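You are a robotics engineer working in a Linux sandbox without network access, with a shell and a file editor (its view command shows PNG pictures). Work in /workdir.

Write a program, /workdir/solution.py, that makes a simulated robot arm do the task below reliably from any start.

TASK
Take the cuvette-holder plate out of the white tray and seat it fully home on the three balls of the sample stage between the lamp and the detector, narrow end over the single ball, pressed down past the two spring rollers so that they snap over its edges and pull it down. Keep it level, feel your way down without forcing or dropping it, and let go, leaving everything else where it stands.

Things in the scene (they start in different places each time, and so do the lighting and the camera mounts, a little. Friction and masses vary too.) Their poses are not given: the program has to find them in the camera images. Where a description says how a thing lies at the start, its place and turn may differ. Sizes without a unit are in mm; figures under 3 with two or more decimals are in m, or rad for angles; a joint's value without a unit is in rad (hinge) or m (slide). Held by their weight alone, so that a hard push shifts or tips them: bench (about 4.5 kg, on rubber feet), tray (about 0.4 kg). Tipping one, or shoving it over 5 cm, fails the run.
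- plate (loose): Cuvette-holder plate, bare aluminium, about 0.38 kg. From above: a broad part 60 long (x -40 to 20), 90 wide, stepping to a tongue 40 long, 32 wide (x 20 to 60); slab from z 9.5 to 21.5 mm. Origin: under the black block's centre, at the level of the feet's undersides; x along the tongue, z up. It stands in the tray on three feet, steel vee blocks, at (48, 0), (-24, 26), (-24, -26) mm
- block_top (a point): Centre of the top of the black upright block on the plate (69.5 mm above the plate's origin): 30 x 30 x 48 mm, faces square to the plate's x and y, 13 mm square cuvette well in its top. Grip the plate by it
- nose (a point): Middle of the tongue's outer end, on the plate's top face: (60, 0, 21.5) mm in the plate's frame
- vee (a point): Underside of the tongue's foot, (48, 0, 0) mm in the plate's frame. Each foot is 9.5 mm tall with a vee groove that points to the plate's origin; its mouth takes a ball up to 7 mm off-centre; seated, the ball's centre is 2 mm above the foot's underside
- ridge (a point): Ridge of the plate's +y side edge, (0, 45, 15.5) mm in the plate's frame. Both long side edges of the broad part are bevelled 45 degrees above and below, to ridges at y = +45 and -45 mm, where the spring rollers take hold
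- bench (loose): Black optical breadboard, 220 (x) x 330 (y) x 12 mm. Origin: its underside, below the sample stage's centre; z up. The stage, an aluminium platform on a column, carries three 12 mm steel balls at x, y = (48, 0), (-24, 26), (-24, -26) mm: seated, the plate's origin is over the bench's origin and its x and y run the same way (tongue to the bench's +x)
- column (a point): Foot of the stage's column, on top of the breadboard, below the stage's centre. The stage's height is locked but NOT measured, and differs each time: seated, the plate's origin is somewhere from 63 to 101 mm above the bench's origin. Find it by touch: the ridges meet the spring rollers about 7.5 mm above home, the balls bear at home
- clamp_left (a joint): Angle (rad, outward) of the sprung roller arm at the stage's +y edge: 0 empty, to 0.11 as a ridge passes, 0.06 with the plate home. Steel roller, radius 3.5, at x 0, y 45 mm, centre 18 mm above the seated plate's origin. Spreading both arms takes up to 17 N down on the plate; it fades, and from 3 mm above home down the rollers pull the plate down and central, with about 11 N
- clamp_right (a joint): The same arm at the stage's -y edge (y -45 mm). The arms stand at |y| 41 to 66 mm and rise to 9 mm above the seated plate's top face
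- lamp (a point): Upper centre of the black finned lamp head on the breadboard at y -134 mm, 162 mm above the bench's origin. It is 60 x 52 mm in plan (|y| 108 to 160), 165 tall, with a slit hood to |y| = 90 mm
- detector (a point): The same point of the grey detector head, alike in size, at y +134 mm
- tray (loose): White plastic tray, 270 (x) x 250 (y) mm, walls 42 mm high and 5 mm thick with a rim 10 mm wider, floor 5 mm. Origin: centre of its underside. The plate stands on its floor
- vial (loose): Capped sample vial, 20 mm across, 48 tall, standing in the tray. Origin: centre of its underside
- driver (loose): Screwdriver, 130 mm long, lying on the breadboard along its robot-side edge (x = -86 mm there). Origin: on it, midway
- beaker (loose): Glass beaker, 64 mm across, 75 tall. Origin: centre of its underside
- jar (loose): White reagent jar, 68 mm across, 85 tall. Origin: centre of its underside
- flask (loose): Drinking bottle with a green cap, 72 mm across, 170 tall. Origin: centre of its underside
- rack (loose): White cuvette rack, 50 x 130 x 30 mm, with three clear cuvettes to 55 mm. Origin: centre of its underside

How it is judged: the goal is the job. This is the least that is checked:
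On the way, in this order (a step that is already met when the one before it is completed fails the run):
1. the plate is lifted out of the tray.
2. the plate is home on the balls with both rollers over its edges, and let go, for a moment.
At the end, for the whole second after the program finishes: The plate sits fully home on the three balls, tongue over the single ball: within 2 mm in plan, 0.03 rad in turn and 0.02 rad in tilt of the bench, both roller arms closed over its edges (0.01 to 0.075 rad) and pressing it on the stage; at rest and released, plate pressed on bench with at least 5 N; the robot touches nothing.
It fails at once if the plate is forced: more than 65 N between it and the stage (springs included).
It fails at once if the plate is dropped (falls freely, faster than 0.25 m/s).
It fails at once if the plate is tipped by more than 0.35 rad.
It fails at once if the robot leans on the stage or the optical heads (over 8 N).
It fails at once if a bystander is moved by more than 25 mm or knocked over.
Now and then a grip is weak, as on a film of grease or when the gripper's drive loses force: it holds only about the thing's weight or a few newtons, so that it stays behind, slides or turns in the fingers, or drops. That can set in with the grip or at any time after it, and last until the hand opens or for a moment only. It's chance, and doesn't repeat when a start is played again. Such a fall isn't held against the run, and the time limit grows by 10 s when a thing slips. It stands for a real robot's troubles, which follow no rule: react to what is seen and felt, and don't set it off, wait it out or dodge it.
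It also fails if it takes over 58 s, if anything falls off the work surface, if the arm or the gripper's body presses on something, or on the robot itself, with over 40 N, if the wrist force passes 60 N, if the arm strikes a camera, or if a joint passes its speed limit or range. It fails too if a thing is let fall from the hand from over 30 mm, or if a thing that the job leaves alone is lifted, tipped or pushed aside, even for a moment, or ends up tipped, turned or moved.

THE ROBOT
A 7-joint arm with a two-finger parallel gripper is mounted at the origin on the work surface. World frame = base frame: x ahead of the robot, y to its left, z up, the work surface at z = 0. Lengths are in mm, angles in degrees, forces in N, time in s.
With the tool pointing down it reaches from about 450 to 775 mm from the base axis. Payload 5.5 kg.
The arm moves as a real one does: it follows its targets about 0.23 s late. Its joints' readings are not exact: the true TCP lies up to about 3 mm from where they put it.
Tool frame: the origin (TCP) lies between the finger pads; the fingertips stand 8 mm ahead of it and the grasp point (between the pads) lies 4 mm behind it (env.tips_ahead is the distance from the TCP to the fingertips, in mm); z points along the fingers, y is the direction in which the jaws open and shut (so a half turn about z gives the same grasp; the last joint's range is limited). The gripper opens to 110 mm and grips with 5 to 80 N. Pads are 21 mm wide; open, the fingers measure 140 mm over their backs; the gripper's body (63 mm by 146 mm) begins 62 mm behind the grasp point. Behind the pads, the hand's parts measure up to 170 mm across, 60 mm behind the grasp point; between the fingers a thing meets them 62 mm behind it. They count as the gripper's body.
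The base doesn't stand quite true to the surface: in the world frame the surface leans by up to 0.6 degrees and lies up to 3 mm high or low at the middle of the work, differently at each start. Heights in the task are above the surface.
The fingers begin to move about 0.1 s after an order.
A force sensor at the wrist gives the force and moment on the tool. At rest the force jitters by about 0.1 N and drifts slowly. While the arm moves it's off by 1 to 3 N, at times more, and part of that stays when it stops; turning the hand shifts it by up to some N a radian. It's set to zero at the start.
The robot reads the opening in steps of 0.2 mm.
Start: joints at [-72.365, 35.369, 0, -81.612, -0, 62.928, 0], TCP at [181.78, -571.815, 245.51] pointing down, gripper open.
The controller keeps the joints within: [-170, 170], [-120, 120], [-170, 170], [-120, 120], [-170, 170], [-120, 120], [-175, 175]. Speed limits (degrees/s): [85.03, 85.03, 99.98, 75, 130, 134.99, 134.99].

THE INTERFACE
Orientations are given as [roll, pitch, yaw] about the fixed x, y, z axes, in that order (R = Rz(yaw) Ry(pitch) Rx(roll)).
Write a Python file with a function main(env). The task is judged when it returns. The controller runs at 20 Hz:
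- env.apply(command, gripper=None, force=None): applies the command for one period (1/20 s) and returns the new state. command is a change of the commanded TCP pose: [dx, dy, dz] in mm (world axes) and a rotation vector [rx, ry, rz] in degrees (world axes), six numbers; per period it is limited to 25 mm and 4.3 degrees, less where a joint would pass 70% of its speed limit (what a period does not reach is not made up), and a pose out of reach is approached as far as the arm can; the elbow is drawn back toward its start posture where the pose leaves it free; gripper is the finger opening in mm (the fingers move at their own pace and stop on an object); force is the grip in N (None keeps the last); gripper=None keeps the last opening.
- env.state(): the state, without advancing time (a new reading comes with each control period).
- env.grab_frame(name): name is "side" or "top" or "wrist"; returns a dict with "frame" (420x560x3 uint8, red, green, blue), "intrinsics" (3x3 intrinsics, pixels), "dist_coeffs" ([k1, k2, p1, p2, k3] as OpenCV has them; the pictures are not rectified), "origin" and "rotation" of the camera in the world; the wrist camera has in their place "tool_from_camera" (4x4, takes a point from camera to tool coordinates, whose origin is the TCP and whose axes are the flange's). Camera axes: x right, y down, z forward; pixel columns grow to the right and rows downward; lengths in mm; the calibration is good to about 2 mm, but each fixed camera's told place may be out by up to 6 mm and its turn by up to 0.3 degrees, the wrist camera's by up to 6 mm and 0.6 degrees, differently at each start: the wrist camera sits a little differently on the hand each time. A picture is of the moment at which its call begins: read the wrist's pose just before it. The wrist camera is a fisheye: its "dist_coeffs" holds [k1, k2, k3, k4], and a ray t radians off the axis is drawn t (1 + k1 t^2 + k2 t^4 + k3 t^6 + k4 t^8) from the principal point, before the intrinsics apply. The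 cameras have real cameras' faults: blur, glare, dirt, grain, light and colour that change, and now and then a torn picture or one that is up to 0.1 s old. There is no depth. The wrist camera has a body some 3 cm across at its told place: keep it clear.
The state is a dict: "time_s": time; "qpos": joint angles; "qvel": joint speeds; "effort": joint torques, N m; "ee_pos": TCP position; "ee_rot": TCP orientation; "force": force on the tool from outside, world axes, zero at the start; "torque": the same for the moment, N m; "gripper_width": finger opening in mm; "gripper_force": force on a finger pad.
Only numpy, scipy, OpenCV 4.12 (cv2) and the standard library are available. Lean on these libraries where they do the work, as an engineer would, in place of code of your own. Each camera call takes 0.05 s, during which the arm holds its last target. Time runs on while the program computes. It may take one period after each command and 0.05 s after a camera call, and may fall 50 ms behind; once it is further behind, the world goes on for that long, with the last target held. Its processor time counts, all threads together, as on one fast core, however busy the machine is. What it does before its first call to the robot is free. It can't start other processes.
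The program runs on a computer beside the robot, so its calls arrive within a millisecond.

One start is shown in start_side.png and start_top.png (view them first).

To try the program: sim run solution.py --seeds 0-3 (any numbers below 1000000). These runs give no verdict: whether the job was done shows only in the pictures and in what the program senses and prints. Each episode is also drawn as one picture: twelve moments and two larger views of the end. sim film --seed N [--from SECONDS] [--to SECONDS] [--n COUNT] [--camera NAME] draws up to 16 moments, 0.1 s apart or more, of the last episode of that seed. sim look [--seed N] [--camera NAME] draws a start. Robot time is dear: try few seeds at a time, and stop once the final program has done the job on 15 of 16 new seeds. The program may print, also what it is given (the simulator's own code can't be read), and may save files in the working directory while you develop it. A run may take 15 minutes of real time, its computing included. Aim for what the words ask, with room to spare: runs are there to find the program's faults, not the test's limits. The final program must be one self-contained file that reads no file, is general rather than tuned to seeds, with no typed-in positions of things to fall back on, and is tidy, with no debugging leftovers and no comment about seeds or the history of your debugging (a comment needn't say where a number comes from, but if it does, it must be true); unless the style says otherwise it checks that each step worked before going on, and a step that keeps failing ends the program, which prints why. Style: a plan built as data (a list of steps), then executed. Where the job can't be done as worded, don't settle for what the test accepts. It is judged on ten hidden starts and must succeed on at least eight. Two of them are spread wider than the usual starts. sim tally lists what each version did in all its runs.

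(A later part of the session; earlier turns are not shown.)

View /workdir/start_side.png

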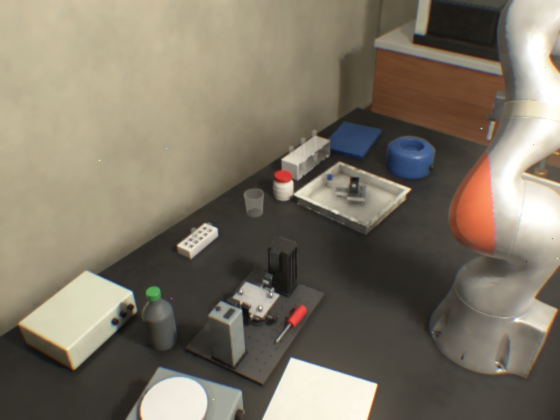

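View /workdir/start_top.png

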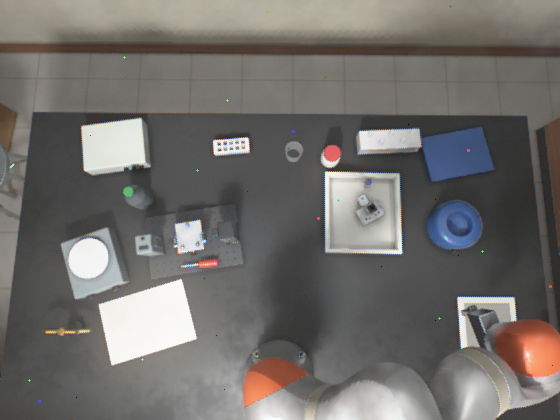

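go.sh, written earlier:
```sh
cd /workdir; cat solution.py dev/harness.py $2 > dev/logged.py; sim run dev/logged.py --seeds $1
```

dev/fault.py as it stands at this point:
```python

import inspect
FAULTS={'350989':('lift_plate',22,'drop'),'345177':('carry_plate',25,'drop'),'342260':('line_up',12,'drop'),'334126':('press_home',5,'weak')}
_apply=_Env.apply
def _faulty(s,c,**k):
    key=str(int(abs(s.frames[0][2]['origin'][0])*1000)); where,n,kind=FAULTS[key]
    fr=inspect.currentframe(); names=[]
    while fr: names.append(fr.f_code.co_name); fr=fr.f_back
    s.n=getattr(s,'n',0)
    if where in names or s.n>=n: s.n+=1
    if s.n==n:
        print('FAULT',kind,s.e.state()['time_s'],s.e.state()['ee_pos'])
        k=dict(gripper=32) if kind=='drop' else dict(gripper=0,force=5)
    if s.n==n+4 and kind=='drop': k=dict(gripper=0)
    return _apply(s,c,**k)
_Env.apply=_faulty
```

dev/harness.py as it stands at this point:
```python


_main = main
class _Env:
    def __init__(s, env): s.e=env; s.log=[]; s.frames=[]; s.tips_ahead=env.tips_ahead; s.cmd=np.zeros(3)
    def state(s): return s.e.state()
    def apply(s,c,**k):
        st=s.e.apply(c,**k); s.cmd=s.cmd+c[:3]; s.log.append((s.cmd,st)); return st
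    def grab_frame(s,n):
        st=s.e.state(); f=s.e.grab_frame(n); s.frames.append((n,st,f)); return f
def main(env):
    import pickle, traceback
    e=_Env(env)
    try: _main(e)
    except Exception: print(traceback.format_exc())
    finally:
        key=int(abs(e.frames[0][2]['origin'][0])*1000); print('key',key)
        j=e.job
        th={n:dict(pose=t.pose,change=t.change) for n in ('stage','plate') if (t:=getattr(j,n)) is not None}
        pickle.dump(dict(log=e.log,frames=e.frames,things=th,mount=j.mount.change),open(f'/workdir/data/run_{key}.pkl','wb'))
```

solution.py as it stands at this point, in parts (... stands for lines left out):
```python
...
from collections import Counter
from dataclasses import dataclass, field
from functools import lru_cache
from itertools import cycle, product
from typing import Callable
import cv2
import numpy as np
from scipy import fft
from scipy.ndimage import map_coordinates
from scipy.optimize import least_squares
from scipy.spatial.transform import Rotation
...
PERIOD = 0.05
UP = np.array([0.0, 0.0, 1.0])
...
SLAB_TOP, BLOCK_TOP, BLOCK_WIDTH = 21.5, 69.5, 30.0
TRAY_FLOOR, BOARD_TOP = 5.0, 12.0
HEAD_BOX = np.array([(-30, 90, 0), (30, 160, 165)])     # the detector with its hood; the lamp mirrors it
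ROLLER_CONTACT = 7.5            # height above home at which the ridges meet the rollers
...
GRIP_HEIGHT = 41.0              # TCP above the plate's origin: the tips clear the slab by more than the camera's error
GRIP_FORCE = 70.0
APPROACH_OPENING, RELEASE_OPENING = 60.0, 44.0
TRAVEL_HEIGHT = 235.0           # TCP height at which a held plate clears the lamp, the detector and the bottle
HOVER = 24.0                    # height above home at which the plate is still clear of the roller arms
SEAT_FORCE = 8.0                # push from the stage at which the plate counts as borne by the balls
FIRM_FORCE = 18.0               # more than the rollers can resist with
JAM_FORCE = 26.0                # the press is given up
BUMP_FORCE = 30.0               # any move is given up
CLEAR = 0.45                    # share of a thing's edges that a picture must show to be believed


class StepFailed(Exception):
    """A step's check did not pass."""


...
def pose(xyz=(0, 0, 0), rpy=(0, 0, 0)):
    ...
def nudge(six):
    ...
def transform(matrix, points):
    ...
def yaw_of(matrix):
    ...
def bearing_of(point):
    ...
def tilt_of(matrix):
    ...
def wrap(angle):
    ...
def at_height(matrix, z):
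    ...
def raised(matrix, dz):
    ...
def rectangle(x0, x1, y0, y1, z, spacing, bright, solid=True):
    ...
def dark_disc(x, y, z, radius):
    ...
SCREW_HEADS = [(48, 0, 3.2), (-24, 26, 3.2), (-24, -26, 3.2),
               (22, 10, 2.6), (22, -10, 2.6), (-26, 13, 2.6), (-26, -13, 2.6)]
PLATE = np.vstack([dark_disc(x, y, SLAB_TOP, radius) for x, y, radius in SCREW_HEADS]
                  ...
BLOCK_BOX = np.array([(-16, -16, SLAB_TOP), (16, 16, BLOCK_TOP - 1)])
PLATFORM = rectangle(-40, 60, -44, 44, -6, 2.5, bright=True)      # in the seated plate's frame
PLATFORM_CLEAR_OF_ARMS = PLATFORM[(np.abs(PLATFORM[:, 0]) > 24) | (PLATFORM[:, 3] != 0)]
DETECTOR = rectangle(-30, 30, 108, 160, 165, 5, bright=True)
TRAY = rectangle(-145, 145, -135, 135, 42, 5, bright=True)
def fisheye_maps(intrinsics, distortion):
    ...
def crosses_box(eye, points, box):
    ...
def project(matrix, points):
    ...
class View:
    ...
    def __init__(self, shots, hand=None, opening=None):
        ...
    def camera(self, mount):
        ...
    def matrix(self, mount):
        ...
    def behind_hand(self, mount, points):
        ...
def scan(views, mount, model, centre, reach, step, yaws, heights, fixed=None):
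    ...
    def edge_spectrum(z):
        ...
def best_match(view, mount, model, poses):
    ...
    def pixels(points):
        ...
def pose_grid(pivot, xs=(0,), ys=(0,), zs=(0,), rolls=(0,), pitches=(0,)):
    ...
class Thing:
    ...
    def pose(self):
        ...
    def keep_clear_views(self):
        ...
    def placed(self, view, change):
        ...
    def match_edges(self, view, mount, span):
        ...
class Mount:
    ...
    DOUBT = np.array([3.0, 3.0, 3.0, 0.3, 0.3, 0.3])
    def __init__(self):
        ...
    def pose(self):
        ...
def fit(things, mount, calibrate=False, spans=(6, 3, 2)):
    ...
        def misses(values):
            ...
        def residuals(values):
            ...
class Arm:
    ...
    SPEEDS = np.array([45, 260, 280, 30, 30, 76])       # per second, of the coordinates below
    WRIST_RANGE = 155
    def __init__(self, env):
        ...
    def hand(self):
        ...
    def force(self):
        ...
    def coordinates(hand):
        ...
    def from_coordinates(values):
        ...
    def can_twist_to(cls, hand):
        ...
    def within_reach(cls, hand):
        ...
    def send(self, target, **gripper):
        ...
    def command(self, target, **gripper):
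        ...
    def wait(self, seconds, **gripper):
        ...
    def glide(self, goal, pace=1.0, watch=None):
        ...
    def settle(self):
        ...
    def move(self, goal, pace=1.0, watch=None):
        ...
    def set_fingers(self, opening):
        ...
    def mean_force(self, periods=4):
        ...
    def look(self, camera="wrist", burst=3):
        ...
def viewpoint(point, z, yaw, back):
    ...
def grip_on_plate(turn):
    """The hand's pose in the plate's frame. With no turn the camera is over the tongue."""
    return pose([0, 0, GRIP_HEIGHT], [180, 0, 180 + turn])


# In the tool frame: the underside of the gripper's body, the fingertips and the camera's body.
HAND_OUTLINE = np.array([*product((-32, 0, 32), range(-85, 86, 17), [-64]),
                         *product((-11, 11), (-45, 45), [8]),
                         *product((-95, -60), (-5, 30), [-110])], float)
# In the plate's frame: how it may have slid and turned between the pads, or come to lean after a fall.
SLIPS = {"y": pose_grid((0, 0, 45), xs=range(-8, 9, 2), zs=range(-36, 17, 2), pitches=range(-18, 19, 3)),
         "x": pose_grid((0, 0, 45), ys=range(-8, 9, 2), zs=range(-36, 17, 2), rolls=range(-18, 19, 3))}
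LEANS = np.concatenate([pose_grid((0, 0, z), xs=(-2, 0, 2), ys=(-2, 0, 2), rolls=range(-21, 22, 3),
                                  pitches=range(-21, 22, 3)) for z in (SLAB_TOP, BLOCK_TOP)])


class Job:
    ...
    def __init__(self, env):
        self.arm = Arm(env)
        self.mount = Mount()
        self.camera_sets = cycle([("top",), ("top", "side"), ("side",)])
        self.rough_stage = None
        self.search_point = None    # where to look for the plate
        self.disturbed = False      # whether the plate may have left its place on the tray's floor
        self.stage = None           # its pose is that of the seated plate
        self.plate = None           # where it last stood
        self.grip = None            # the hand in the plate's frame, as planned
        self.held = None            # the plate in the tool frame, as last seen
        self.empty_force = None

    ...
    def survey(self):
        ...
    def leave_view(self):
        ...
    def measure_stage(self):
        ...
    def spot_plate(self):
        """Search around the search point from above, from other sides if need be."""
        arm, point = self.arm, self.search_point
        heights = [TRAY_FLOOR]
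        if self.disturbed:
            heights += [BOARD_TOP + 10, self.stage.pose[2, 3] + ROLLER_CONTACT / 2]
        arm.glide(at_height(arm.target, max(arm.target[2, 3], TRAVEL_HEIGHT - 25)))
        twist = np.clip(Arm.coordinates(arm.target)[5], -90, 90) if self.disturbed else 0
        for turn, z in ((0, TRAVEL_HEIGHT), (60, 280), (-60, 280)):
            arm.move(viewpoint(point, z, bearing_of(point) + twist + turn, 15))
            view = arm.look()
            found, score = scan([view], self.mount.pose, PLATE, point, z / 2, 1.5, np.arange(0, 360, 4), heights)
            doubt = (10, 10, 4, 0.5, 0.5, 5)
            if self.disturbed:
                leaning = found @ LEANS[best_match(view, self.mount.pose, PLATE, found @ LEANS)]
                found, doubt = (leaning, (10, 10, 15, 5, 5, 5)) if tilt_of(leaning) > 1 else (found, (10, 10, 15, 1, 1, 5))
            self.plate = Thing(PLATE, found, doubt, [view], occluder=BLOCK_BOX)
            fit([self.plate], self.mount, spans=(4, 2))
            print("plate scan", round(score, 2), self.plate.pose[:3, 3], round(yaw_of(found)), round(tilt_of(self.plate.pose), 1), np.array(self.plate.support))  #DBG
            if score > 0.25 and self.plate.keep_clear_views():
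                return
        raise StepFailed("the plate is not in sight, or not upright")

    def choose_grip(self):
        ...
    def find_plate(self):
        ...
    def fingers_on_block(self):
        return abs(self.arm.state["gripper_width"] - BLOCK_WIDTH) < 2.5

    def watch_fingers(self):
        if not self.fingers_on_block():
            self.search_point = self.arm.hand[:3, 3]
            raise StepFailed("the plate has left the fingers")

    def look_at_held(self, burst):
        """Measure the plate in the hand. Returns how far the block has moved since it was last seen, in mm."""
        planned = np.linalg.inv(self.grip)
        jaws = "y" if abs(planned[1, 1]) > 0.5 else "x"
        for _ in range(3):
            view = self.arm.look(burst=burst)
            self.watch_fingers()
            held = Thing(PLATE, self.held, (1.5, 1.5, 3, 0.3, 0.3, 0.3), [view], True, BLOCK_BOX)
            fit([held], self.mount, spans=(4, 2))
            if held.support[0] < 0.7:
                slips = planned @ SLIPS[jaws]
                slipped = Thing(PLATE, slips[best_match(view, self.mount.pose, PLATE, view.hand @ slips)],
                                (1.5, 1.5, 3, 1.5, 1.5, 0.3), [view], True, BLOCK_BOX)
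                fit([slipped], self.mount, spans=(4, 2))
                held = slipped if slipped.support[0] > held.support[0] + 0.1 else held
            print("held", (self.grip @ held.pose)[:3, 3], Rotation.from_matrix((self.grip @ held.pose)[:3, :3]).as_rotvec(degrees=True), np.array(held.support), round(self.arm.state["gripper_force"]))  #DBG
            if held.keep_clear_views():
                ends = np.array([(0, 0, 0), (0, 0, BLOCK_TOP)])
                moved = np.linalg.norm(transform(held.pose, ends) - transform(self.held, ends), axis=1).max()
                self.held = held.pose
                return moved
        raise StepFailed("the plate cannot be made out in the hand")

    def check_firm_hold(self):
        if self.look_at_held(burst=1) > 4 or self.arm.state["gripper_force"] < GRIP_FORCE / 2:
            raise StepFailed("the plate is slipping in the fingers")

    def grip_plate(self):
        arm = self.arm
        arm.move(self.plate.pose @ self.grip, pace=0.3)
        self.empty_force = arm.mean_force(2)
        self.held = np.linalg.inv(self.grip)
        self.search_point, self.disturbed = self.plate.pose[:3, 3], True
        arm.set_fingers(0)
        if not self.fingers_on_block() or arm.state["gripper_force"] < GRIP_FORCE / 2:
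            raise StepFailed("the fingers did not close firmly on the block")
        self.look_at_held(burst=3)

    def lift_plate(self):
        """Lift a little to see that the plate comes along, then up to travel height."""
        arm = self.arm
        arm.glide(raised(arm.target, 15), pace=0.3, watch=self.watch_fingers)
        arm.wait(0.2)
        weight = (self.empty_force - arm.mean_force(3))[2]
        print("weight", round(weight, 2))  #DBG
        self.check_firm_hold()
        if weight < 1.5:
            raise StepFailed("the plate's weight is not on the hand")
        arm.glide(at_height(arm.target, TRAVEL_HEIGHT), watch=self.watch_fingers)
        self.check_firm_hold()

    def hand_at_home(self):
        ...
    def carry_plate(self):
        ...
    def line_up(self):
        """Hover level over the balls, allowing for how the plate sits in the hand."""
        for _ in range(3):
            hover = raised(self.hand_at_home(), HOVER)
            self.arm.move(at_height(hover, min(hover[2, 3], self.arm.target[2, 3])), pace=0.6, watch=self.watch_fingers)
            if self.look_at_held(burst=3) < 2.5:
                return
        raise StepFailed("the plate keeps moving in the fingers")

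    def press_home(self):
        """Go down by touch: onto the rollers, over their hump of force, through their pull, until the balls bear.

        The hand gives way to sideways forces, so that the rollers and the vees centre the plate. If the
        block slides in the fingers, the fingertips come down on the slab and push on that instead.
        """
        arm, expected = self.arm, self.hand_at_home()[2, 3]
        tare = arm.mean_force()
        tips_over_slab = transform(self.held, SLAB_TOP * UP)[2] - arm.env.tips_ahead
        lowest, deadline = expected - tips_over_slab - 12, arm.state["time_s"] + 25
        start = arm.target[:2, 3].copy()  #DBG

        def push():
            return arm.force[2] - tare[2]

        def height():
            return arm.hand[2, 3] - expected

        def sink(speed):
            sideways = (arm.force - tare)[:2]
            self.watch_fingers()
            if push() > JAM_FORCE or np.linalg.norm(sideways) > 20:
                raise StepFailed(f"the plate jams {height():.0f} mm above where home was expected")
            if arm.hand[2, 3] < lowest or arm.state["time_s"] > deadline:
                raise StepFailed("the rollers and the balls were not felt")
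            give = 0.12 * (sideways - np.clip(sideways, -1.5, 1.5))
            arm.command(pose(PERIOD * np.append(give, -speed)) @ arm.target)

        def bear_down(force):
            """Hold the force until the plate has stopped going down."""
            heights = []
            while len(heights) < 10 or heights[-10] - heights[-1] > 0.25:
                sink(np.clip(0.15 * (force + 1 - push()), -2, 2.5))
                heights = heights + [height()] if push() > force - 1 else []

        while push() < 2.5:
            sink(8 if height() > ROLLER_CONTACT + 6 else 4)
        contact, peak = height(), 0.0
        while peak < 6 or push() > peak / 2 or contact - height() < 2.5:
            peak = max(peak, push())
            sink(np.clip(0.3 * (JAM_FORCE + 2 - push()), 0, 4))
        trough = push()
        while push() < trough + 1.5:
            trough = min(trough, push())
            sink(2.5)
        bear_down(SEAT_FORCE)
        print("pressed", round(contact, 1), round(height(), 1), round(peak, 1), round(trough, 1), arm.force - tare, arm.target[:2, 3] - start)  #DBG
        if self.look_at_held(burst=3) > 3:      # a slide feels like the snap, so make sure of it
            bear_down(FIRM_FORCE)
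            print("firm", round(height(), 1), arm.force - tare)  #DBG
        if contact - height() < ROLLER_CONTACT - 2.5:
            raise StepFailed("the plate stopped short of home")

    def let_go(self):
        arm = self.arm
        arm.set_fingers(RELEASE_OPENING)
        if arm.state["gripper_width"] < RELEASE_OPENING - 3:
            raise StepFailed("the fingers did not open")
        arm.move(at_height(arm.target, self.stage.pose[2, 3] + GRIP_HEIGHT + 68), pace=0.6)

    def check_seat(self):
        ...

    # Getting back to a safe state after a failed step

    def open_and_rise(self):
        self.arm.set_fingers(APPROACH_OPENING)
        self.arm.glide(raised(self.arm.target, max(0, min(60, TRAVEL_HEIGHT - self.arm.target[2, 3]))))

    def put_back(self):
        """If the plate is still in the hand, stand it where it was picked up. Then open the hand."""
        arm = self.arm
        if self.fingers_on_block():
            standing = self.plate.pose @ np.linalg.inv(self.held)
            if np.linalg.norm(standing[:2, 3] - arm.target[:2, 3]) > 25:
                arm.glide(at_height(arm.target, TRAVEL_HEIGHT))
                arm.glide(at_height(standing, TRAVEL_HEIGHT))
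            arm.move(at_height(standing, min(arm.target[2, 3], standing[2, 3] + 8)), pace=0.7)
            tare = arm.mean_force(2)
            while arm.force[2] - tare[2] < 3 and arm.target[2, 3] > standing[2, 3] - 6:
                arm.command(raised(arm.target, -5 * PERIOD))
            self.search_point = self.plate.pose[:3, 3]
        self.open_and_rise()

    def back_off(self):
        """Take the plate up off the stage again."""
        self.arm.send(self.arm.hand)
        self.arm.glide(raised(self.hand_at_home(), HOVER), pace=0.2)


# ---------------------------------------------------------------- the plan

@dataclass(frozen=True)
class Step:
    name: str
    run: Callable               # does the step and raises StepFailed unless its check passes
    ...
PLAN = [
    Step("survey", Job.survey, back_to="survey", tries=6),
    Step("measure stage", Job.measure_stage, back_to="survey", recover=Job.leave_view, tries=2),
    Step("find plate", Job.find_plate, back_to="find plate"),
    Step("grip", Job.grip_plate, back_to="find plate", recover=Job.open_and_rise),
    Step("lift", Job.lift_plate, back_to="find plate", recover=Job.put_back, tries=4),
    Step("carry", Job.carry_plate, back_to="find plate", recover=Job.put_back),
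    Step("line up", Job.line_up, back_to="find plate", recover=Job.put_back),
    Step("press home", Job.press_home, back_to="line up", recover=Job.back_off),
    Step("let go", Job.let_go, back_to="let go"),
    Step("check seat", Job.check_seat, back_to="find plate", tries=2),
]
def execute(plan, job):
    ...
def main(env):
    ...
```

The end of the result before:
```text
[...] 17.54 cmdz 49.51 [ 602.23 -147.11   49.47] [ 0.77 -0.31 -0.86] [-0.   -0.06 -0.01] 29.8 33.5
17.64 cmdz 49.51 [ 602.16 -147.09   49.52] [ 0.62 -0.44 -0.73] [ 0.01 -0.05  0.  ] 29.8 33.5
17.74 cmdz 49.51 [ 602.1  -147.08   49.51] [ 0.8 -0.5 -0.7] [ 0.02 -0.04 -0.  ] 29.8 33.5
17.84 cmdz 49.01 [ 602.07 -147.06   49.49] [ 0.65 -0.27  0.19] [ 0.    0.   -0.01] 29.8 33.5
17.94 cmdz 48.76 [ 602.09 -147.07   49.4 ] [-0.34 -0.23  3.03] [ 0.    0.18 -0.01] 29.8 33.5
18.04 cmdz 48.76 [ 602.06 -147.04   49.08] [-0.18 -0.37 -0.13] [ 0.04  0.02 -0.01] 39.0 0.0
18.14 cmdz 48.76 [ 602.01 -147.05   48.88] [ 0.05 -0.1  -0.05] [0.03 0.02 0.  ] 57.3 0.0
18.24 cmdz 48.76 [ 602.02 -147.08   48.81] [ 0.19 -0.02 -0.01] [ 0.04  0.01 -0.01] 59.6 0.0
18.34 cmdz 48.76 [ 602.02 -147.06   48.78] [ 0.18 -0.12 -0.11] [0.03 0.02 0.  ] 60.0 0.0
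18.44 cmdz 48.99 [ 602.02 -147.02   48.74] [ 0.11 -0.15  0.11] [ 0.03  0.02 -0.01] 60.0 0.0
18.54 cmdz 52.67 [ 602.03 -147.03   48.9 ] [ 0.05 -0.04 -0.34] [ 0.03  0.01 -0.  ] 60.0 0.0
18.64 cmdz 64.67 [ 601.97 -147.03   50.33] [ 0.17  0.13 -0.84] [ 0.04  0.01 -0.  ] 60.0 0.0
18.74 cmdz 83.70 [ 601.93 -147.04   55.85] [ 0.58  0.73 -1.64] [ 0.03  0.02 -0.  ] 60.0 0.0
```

```bash
cd /workdir; python3 - <<'E'
s=open('solution.py').read()
def rep(a,b):
    global s
    assert s.count(a)==1,(s.count(a),a); s=s.replace(a,b)
rep("JAM_FORCE = 26.0                # the press is given up\nBUMP_FORCE = 30.0               # any move is given up\n","BUMP_FORCE = 30.0               # force at the wrist at which any move is given up\n")
rep("if tilt_of(leaning) > 1 else","if tilt_of(leaning) > 4 else")
rep('''        if not self.fingers_on_block():
            self.search_point = self.arm.hand[:3, 3]
            raise StepFailed("the plate has left the fingers")
''','''        """Fail if the plate is gone, first making sure that the closed fingers do not come down on it."""
        arm = self.arm
        if not self.fingers_on_block():
            self.search_point = arm.hand[:3, 3]
            arm.send(at_height(arm.target, min(arm.hand[2, 3] + 10, arm.target[2, 3] + 20)), gripper=APPROACH_OPENING)
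            raise StepFailed("the plate has left the fingers")

    def watch_grip(self):
        self.watch_fingers()
        if self.arm.state["gripper_force"] < 0.8 * GRIP_FORCE:
            raise StepFailed("the grip has gone weak")

    def lower_plate(self, goal, support):
        """Go down to the goal, slowly once the fingers could meet the plate if it fell on the support."""
        arm = self.arm
        goal = at_height(goal, min(goal[2, 3], arm.target[2, 3]))
        clear = max(goal[2, 3], support[2, 3] + ROLLER_CONTACT + BLOCK_TOP + arm.env.tips_ahead + 8)
        if arm.target[2, 3] > clear:
            arm.glide(at_height(goal, clear), pace=0.7, watch=self.watch_fingers)
        arm.move(goal, pace=0.15, watch=self.watch_fingers)
''')
rep('''        if self.look_at_held(burst=1) > 4 or self.arm.state["gripper_force"] < GRIP_FORCE / 2:
''','''        self.watch_grip()
        if self.look_at_held(burst=1) > 4:
''')
rep('''        if not self.fingers_on_block() or arm.state["gripper_force"] < GRIP_FORCE / 2:
            raise StepFailed("the fingers did not close firmly on the block")
        self.look_at_held(burst=3)
''','''        if not self.fingers_on_block():
            raise StepFailed("the fingers did not close on the block")
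        self.watch_grip()
        self.look_at_held(burst=3)
''')
rep("arm.glide(raised(arm.target, 15), pace=0.3, watch=self.watch_fingers)","arm.glide(raised(arm.target, 15), pace=0.3, watch=self.watch_grip)")
rep('''        arm.glide(at_height(arm.target, TRAVEL_HEIGHT), watch=self.watch_fingers)
        self.check_firm_hold()''','''        arm.glide(at_height(arm.target, TRAVEL_HEIGHT), watch=self.watch_grip)
        self.check_firm_hold()''')
rep('''            hover = raised(self.hand_at_home(), HOVER)
            self.arm.move(at_height(hover, min(hover[2, 3], self.arm.target[2, 3])), pace=0.6, watch=self.watch_fingers)
''','''            self.lower_plate(raised(self.hand_at_home(), HOVER), self.stage.pose)
''')
rep('''            if push() > JAM_FORCE or np.linalg.norm(sideways) > 20:
                raise StepFailed(f"the plate jams {height():.0f} mm above where home was expected")
''','''            if np.linalg.norm(sideways) > 20:
                raise StepFailed("the plate jams sideways")
''')
a=s.index("        contact, peak = height(), 0.0"); b=s.index("    def let_go(self)")
s=s[:a]+'''        contact, peak, snapped = height(), 0.0, False
        while not snapped and push() < FIRM_FORCE:
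            sink(4)
            peak = max(peak, push())
            snapped = peak > 6 and push() < peak / 2 and contact - height() > 2.5
        trough = push()
        while snapped and push() < trough + 1.5:
            trough = min(trough, push())
            sink(2.5)
        if not snapped:
            arm.command(raised(arm.hand, 0.5))
        bear_down(SEAT_FORCE)
        print("pressed", snapped, round(contact, 1), round(height(), 1), round(peak, 1), round(trough, 1), arm.force - tare, arm.target[:2, 3] - start)  #DBG
        slid = self.look_at_held(burst=3) > 3
        if slid or not snapped or contact - height() < ROLLER_CONTACT - 2.5:
            bear_down(FIRM_FORCE)       # it did not feel as it should: push past any roller, and believe the camera
            short = arm.hand[2, 3] - self.hand_at_home()[2, 3]
            self.look_at_held(burst=3)
            short = arm.hand[2, 3] - self.hand_at_home()[2, 3]
            print("firm", round(short, 1), arm.force - tare)  #DBG
            if short > 4.5:
                raise StepFailed(f"the plate stops {short:.0f} mm short of home")

'''.replace("            short = arm.hand[2, 3] - self.hand_at_home()[2, 3]\n            self.look","            self.look")+s[b:]
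a=s.index("    def put_back(self)"); b=s.index("    def back_off(self)")
s=s[:a]+'''    def put_back(self):
        """If the plate is still in the hand, stand it where it was picked up. Then open the hand."""
        arm, place = self.arm, self.plate.pose
        try:
            if np.linalg.norm(place[:2, 3] - arm.target[:2, 3]) > 25:
                self.watch_fingers()
                arm.glide(at_height(arm.target, TRAVEL_HEIGHT), watch=self.watch_fingers)
                arm.glide(at_height(place @ self.grip, TRAVEL_HEIGHT), watch=self.watch_fingers)
            self.look_at_held(burst=1)
            standing = place @ np.linalg.inv(self.held)
            self.lower_plate(raised(standing, 7), place)
            tare = arm.mean_force(2)
            while arm.force[2] - tare[2] < 3 and arm.target[2, 3] > standing[2, 3] - 4:
                arm.command(raised(arm.target, -5 * PERIOD))
                self.watch_fingers()
            self.search_point = place[:3, 3]
        except StepFailed:
            if self.fingers_on_block():
                raise
        self.open_and_rise()

'''+s[b:]
rep('''            self.search_point = arm.hand[:3, 3]
            arm.send(''','''            self.search_point, self.held = arm.hand[:3, 3], None
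            arm.send(''')
rep('''            if self.fingers_on_block():
                raise
''','''            if self.held is not None:
                raise
''')
rep('''        try:
            if np.linalg.norm(place[:2, 3] - arm.target[:2, 3]) > 25:
                self.watch_fingers()
''','''        try:
            if np.linalg.norm(place[:2, 3] - arm.target[:2, 3]) > 25:
''')
# split put_back in two
a=s.index("    def put_back(self)"); b=s.index("    def back_off(self)")
s=s[:a]+'''    def stand_plate(self):
        """Stand the held plate where it was picked up, feeling for the last millimetres."""
        arm, place = self.arm, self.plate.pose
        if np.linalg.norm(place[:2, 3] - arm.target[:2, 3]) > 25:
            arm.glide(at_height(arm.target, TRAVEL_HEIGHT), watch=self.watch_fingers)
            arm.glide(at_height(place @ self.grip, TRAVEL_HEIGHT), watch=self.watch_fingers)
        self.look_at_held(burst=1)
        standing = place @ np.linalg.inv(self.held)
        self.lower_plate(raised(standing, 7), place)
        tare = arm.mean_force(2)
        while arm.force[2] - tare[2] < 3 and arm.target[2, 3] > standing[2, 3] - 4:
            arm.command(raised(arm.target, -5 * PERIOD))
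            self.watch_fingers()
        self.search_point = place[:3, 3]

    def put_back(self):
        """Free the hand, putting the plate down first if it is still held."""
        try:
            if self.held is not None:
                self.stand_plate()
        except StepFailed:
            if self.held is not None:       # never open the hand on a plate that hangs in it
                raise
        self.open_and_rise()

'''+s[b:]
rep('''        self.arm.send(self.arm.hand)
        self.arm.glide(raised(self.hand_at_home(), HOVER), pace=0.2)
''','''        if self.held is not None:
            self.arm.send(self.arm.hand)
            self.arm.glide(raised(self.hand_at_home(), HOVER), pace=0.2)
''')
rep('''        """Hover level over the balls, allowing for how the plate sits in the hand."""
''','''        """Hover level over the balls, allowing for how the plate sits in the hand."""
        self.watch_fingers()
''')
rep("self.held = None            # the plate in the tool frame, as last seen","self.held = None            # the plate in the tool frame as last seen, or None once it has fallen out")
rep('''        self.arm.set_fingers(APPROACH_OPENING)
        self.arm.glide(raised''','''        self.arm.set_fingers(APPROACH_OPENING)
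        self.arm.glide(raised''')
open('solution.py','w').write(s)
f=open('dev/fault.py').read()
f=f.replace("FAULTS={'350989':('lift_plate',22,'drop'),'345177':('carry_plate',25,'drop'),'342260':('line_up',12,'drop'),'334126':('press_home',5,'weak')}",
"FAULTS={'350989':('lift_plate',28,'fall'),'342260':('line_up',12,'fall'),'334126':('press_home',5,'loose'),'344005':('press_home',20,'loose')}")
f=f.replace("k=dict(gripper=32) if kind=='drop' else dict(gripper=0,force=5)","k=dict(gripper=31) if kind!='weak' else dict(gripper=0,force=5)")
f=f.replace("if s.n==n+4 and kind=='drop': k=dict(gripper=0)","if s.n==n+5 and kind=='fall' and 'gripper' not in k: k=dict(gripper=0)")
open('dev/fault.py','w').write(f)
E
bash dev/go.sh 0,3,4,11 dev/fault.py | grep -vE "^    stage|survey"
```

```text
seed 0: ran (45.79 s, 0.44 s of it while the program computed)
  peaks (forces smoothed over 0.04 s; joint_speed as a share of its limit): {'wrist_N': 10.16, 'joint_speed': 0.54}
  printed:
      0.0 s  measure stage
      8.0 s  find plate
    plate scan 0.75 [ 520.76 -240.34    6.25] 120 0.3 [0.91]
    plate [ 520.63 -240.52    4.89] [-0.67  0.19 -0.63  0.01] [0.94 0.9 ] stage [461.03 227.08 101.28] [1. 1. 1.] [-3.17 -2.49 -0.75  0.45  0.46 -0.06] 180
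     14.7 s  grip
    held [-0.37 -0.55  0.24] [ 0.01  0.07 -0.01] [0.95] 70
     17.6 s  lift
    weight 4.56
    held [-0.51 -0.59  0.12] [ 0.02  0.15 -0.02] [0.93] 70
    FAULT fall 19.1667 [ 519.9  -240.56   74.31]
     19.3 s  lift failed: the grip has gone weak
    held [-0.45 -0.53  0.19] [ 0.04  0.2  -0.03] [0.89] 0
     20.8 s  find plate
    plate scan 0.74 [ 523.86 -232.1     4.84] 120 0.6 [0.96]
    plate [ 523.77 -232.31    4.44] [-0.81  0.07  0.28  0.06] [0.99 0.88] stage [461.1  227.18 100.96] [1. 1. 1.] [-3.11 -3.1  -0.6   0.33  0.44 -0.21] 180
     25.8 s  grip
    held [-0.25 -0.59  0.23] [ 0.    0.12 -0.01] [0.89] 70
     28.0 s  lift
    weight 4.61
    held [-0.32 -0.6   0.3 ] [0.03 0.23 0.  ] [0.86] 70
    held [-0.45 -0.72  0.17] [0.03 0.36 0.02] [0.82] 70
     30.2 s  carry
    held [-0.44 -0.38  0.48] [ 0.02  0.52 -0.01] [0.95] 70
     33.1 s  line up
    held [-0.42 -0.39  0.91] [ 0.02  0.66 -0.03] [0.93] 70
     35.9 s  press home
    pressed True 7.2 -1.5 13.9 -5.1 [-4.24 -3.6   9.21] [-0.36 -0.49]
    held [-0.58 -0.4   0.82] [ 0.03  0.8  -0.05] [0.95] 70
     42.4 s  let go
     44.3 s  check seat
    seated [-0.56 -0.33 -2.25  0.25  0.24 -0.06 -0.28] [0.9]
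    The plate is home on the stage and released.
    key 350989
seed 3: ran (46.94 s, 0.94 s of it while the program computed)
  peaks (forces smoothed over 0.04 s; joint_speed as a share of its limit): {'wrist_N': 13.59, 'joint_speed': 0.53}
  printed:
      0.0 s  measure stage
      6.7 s  find plate
    plate scan 0.65 [571.95 181.39   4.98] 4 0.6 [0.97]
    plate [571.67 181.06   4.21] [-0.13 -0.43  1.73  0.11] [0.97 0.93] stage [ 463.46 -212.85   87.56] [1. 1. 1.] [-2.3  -0.8  -0.93  0.07  0.42  0.23] 180
     11.3 s  grip
    held [0.11 0.6  0.66] [0.   0.   0.01] [0.95] 70
     13.6 s  lift
    weight 4.1
    held [0.12 0.59 0.61] [ 0.01  0.01 -0.  ] [0.92] 70
    held [0.09 0.57 0.46] [0.02 0.01 0.01] [0.95] 70
     15.8 s  carry
    held [0.1  0.55 0.38] [ 0.03  0.02 -0.01] [0.95] 70
     17.2 s  line up
    FAULT fall 17.8333 [ 463.83 -213.29  208.54]
     18.3 s  line up failed: the plate has left the fingers
     19.4 s  find plate
    plate scan 0.67 [ 463.42 -212.93   87.92] 0 0.6 [0.96]
    plate [ 463.52 -212.89   87.  ] [-0.06 -0.57  1.27  0.03] [0.96 0.85] stage [ 463.65 -212.78   86.68] [1. 1. 1.] [-1.54 -1.64 -0.21 -0.03  0.28  0.06] 180
     22.2 s  grip
    held [-0.56  0.02 -1.13] [-0.    0.19  0.01] [0.95] 70
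     24.5 s  lift
     24.7 s  lift failed: the grip has gone weak
    held [-0.61  0.02 -0.96] [-0.    0.33  0.02] [0.95] 14
     27.2 s  find plate
    plate scan 0.67 [ 463.56 -212.92   86.86] 0 0.5 [0.95]
    plate [ 463.58 -212.9    87.21] [-0.32 -0.5   1.28  0.04] [0.96 0.87] stage [ 463.65 -212.78   86.83] [1. 1. 1.] [-1.51 -1.58 -0.38 -0.02  0.28  0.05] 180
     30.6 s  grip
    held [-0.57  0.   -1.06] [-0.    0.19  0.02] [0.95] 70
     32.8 s  lift
    weight 4.21
    held [-0.64 -0.01 -0.93] [-0.01  0.35  0.02] [0.95] 70
    held [-0.63  0.03 -0.75] [-0.02  0.47  0.  ] [0.93] 70
     34.7 s  carry
    held [-0.6   0.05 -0.5 ] [-0.02  0.59  0.  ] [0.95] 70
     35.2 s  line up
    held [-0.65  0.04 -0.36] [0.04 0.71 0.02] [0.98] 70
     37.4 s  press home
    pressed True 8.2 0.0 13.6 -7.6 [-3.67 -1.35 10.31] [-0.22 -0.08]
    held [-0.7   0.04 -0.32] [ 0.04  0.79 -0.  ] [0.95] 70
     43.6 s  let go
     45.4 s  check seat
    seated [-0.14 -0.01 -0.1  -0.38 -0.66 -0.12  0.02] [0.89]
    The plate is home on the stage and released.
    key 342260
seed 4: ran (41.48 s, 0.33 s of it while the program computed)
  peaks (forces smoothed over 0.04 s; joint_speed as a share of its limit): {'wrist_N': 18.6, 'joint_speed': 0.49}
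  printed:
      0.0 s  measure stage
      8.1 s  find plate
    plate scan 0.68 [ 543.49 -251.86    3.19] 140 0.3 [0.9]
    plate [ 543.13 -251.6     2.41] [-0.15  0.19 -1.88  0.15] [0.93 0.94] stage [480.78 319.32  86.61] [1. 1. 1.] [-1.47  1.77 -0.51  0.44  0.23  0.19] -90
     14.6 s  grip
    held [-0.41  0.38  1.31] [-0.    0.06  0.03] [0.92] 70
     17.5 s  lift
    weight 3.89
    held [-0.44  0.43  1.37] [-0.    0.14  0.06] [0.92] 70
    held [-0.49  0.39  1.29] [-0.    0.19  0.02] [0.92] 70
     19.7 s  carry
    held [-0.27  0.34  0.9 ] [-0.01  0.28 -0.12] [0.94] 70
     23.0 s  line up
    held [-0.29  0.3   0.93] [-0.01  0.36 -0.22] [0.94] 70
     25.8 s  press home
    FAULT loose 26.925 [481.   318.67 146.35]
    pressed True 18.5 -2.9 13.8 2.7 [ 1.44 -1.52  8.4 ] [ 0.12 -0.  ]
    held [ -0.85 -10.     0.68] [-9.01  0.21  0.1 ] [0.67] 2
    held [-0.45 -6.43  3.89] [-9.05  0.14  0.06] [0.71] 9
    firm -4.5 [-3.19 -2.62 20.69]
     38.1 s  let go
     40.0 s  check seat
    seated [ 0.42 -0.89 -1.64 -0.11 -0.56  0.08  0.29] [0.89]
    The plate is home on the stage and released.
    key 344005
seed 11: ran (41.63 s, 0.42 s of it while the program computed)
  peaks (forces smoothed over 0.04 s; joint_speed as a share of its limit): {'wrist_N': 15.95, 'joint_speed': 0.48}
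  printed:
      0.0 s  measure stage
      8.1 s  find plate
    plate scan 0.64 [457.86 -87.53  -0.15] -76 0.3 [0.96]
    plate [457.33 -87.5    0.02] [ 0.07 -0.08  0.28  0.16] [0.96 0.98] stage [513.53 302.77  65.16] [1. 1. 1.] [-2.35 -2.74 -3.64  0.48 -0.25 -0.06] 180
     13.2 s  grip
    held [-0.73  0.6  -0.55] [-0.02  0.19 -0.01] [1.] 70
     16.1 s  lift
    weight 4.77
    held [-0.67  0.65 -0.06] [-0.02  0.34 -0.05] [0.95] 70
    held [-0.66  0.68  0.21] [ 0.03  0.49 -0.04] [0.93] 70
     18.2 s  carry
    held [-0.37  0.71  0.85] [ 0.06  0.48 -0.07] [0.95] 70
     19.6 s  line up
    held [-0.28  0.69  1.29] [ 0.1   0.48 -0.07] [0.95] 70
     22.2 s  press home
    FAULT loose 22.55 [513.29 301.87 129.17]
    pressed True 24.3 -10.1 14.0 2.6 [-1.33 -0.89  9.79] [-0.03  0.01]
    held [-0.37  0.42  9.6 ] [-0.61 -1.67 -0.04] [1.] 3
    held [ 0.18  0.57 11.18] [-0.62 -1.63 -0.04] [1.] 8
    firm -0.4 [-2.99 -2.01 19.78]
     38.1 s  let go
     40.0 s  check seat
    seated [ 0.34  0.23  0.12 -0.07 -1.1   0.    0.25] [0.78]
    The plate is home on the stage and released.
    key 334126
seed 0 drawn, picture: /workdir/pics/film_39_0.png
seed 3 drawn, picture: /workdir/pics/film_39_3.png
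seed 4 drawn, picture: /workdir/pics/film_39_4.png
seed 11 drawn, picture: /workdir/pics/film_39_11.png
4 run
```

```bash
cd /workdir; python3 - <<'E'
s=open('solution.py').read()
def rep(a,b):
    global s
    assert s.count(a)==1,(s.count(a),a); s=s.replace(a,b)
a=s.index("# In the plate's frame: how it may"); b=s.index("LEANS =")
s=s[:a]+'''# In the plate's frame: how it may have slid between the pads, or slid and turned (for jaws along
# its y or its x), or come to lean after a fall.
SLIDES = pose_grid((0, 0, 0), xs=(-2, 0, 2), ys=(-2, 0, 2), zs=range(-38, 19))
TURNS = {"y": pose_grid((0, 0, 45), xs=range(-6, 7, 2), zs=range(-36, 17, 2), pitches=range(-18, 19, 3)),
         "x": pose_grid((0, 0, 45), ys=range(-6, 7, 2), zs=range(-36, 17, 2), rolls=range(-18, 19, 3))}
'''+s[b:]
a=s.index("    def look_at_held(self"); b=s.index("    def check_firm_hold")
s=s[:a]+'''    def fit_held(self, view):
        """The plate in the hand, by the simplest explanation that fits: unmoved, slid, or slid and turned."""
        planned, best = np.linalg.inv(self.grip), None
        jaws = "y" if abs(planned[1, 1]) > 0.5 else "x"
        for guesses, tilt in ((self.held[None], 0.3), (planned @ SLIDES, 0.5), (planned @ TURNS[jaws], 1.5)):
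            guess = guesses[best_match(view, self.mount.pose, PLATE, view.hand @ guesses)]
            held = Thing(PLATE, guess, (1.5, 1.5, 3, tilt, tilt, 0.3), [view], in_hand=True, occluder=BLOCK_BOX)
            fit([held], self.mount, spans=(4, 2))
            if best is None or held.support[0] > best.support[0] + 0.1:
                best = held
            if best.support[0] > 0.75:
                break
        return best

    def look_at_held(self, burst):
        """Measure the plate in the hand. Returns how far the block has moved since it was last seen, in mm."""
        for _ in range(3):
            view = self.arm.look(burst=burst)
            self.watch_fingers()
            held = self.fit_held(view)
            print("held", (self.grip @ held.pose)[:3, 3], Rotation.from_matrix((self.grip @ held.pose)[:3, :3]).as_rotvec(degrees=True), np.array(held.support), round(self.arm.state["gripper_force"]))  #DBG
            if held.keep_clear_views():
                ends = np.array([(0, 0, 0), (0, 0, BLOCK_TOP)])
                moved = np.linalg.norm(transform(held.pose, ends) - transform(self.held, ends), axis=1).max()
                self.held = held.pose
                return moved
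        raise StepFailed("the plate cannot be made out in the hand")

'''+s[b:]
open('solution.py','w').write(s)
E
cat > dev/t_held.py <<'E'
import sys,pickle,time; sys.path.insert(0,'.')
from solution import *
np.set_printoptions(precision=2,suppress=True)
for key,turn in (('344005',90),('334126',0),('340858',90),('354036',0)):
    D=pickle.load(open(f'data/run_{key}.pkl','rb'))
    j=Job.__new__(Job); j.mount=Mount(); j.mount.change=D['mount']; j.grip=grip_on_plate(turn)
    if key=='340858': j.grip=raised(j.grip,-8)
    for n,s,f in D['frames'][::2]:
        if n=='wrist' and s['gripper_width']<33:
            j.held=np.linalg.inv(j.grip); t=time.process_time()
            h=j.fit_held(View([f],pose(s['ee_pos'],s['ee_rot']),s['gripper_width']))
            print(key,round(s['time_s'],1),(j.grip@h.pose)[:3,3],Rotation.from_matrix((j.grip@h.pose)[:3,:3]).as_rotvec(degrees=True),np.array(h.support),round(time.process_time()-t,3))
E
python3 dev/t_held.py
```

```text
344005 17.5 [-0.4   0.39  1.32] [-0.    0.06  0.03] [0.92] 0.044
344005 17.6 [-0.4   0.38  1.31] [-0.    0.06  0.02] [0.92] 0.03
344005 19.7 [-0.42  0.27  1.01] [-0.01  0.01  0.05] [0.9] 0.03
344005 25.8 [-0.15  0.16  0.64] [-0.01  0.07 -0.09] [0.94] 0.027
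344005 25.9 [-0.16  0.18  0.67] [-0.01  0.08 -0.08] [0.94] 0.03
344005 34.3 [-0.08 -3.03  4.67] [0.23 0.57 0.45] [0.76] 0.074
344005 38.1 [ 0.   -1.19  6.1 ] [-0.11 -0.14 -0.09] [0.97] 0.066
344005 38.2 [-0.   -1.2   6.09] [-0.1  -0.13 -0.09] [0.97] 0.066
334126 16.1 [-0.58  0.66 -0.11] [-0.01  0.14 -0.01] [0.93] 0.032
334126 16.1 [-0.81  0.58 -0.7 ] [-0.01  0.19 -0.02] [0.98] 0.032
334126 18.2 [0.05 0.8  1.9 ] [0.07 0.01 0.03] [0.95] 0.034
334126 22.2 [-0.5   0.54 -0.16] [-0.02  0.11 -0.03] [1.] 0.029
334126 22.3 [-0.5   0.54 -0.12] [-0.02  0.11 -0.03] [1.] 0.03
334126 36.9 [-0.97  0.62 10.61] [-0.1   0.06 -0.06] [1.] 0.067
334126 38.1 [-0.92  0.63 10.78] [-0.1   0.07 -0.05] [1.] 0.059
334126 38.2 [-0.94  0.63 10.74] [-0.1   0.06 -0.07] [1.] 0.06
340858 15.7 [-0.77  0.33 -0.37] [-0.03 -0.01 -0.03] [0.93] 0.029
340858 15.8 [-0.8   0.33 -0.38] [-0.03 -0.01 -0.03] [0.95] 0.028
340858 25.4 [-0.78  0.02  0.33] [-0.02 -0.02 -0.02] [0.93] 0.026
340858 25.5 [-0.79  0.02  0.31] [-0.02 -0.02 -0.03] [0.93] 0.026
340858 27.6 [-0.84  0.1   0.44] [-0.01 -0.    0.02] [0.93] 0.028
340858 32.2 [-0.46 -0.18 -0.23] [-0.02 -0.04 -0.13] [0.8] 0.026
340858 32.4 [-0.46 -0.18 -0.19] [-0.02 -0.03 -0.13] [0.85] 0.025
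354036 15.1 [-0.36 -0.54 -1.47] [0.02 0.22 0.04] [0.91] 0.026
354036 15.2 [-0.37 -0.51 -1.49] [0.02 0.23 0.09] [0.91] 0.026
354036 26.8 [-0.54 -0.39 -1.12] [0.02 0.16 0.02] [0.91] 0.024
354036 26.9 [-0.54 -0.41 -1.12] [0.02 0.15 0.04] [0.88] 0.023
354036 28.9 [-0.53 -0.49 -1.17] [0.02 0.15 0.06] [0.91] 0.024
354036 32.5 [-0.41 -0.4  -0.59] [ 0.03  0.16 -0.  ] [0.95] 0.024
354036 32.6 [-0.41 -0.39 -0.61] [0.03 0.17 0.  ] [0.95] 0.024
354036 38.1 [-0.61 -0.39 -0.94] [-0.01  0.18 -0.02] [0.98] 0.025
```

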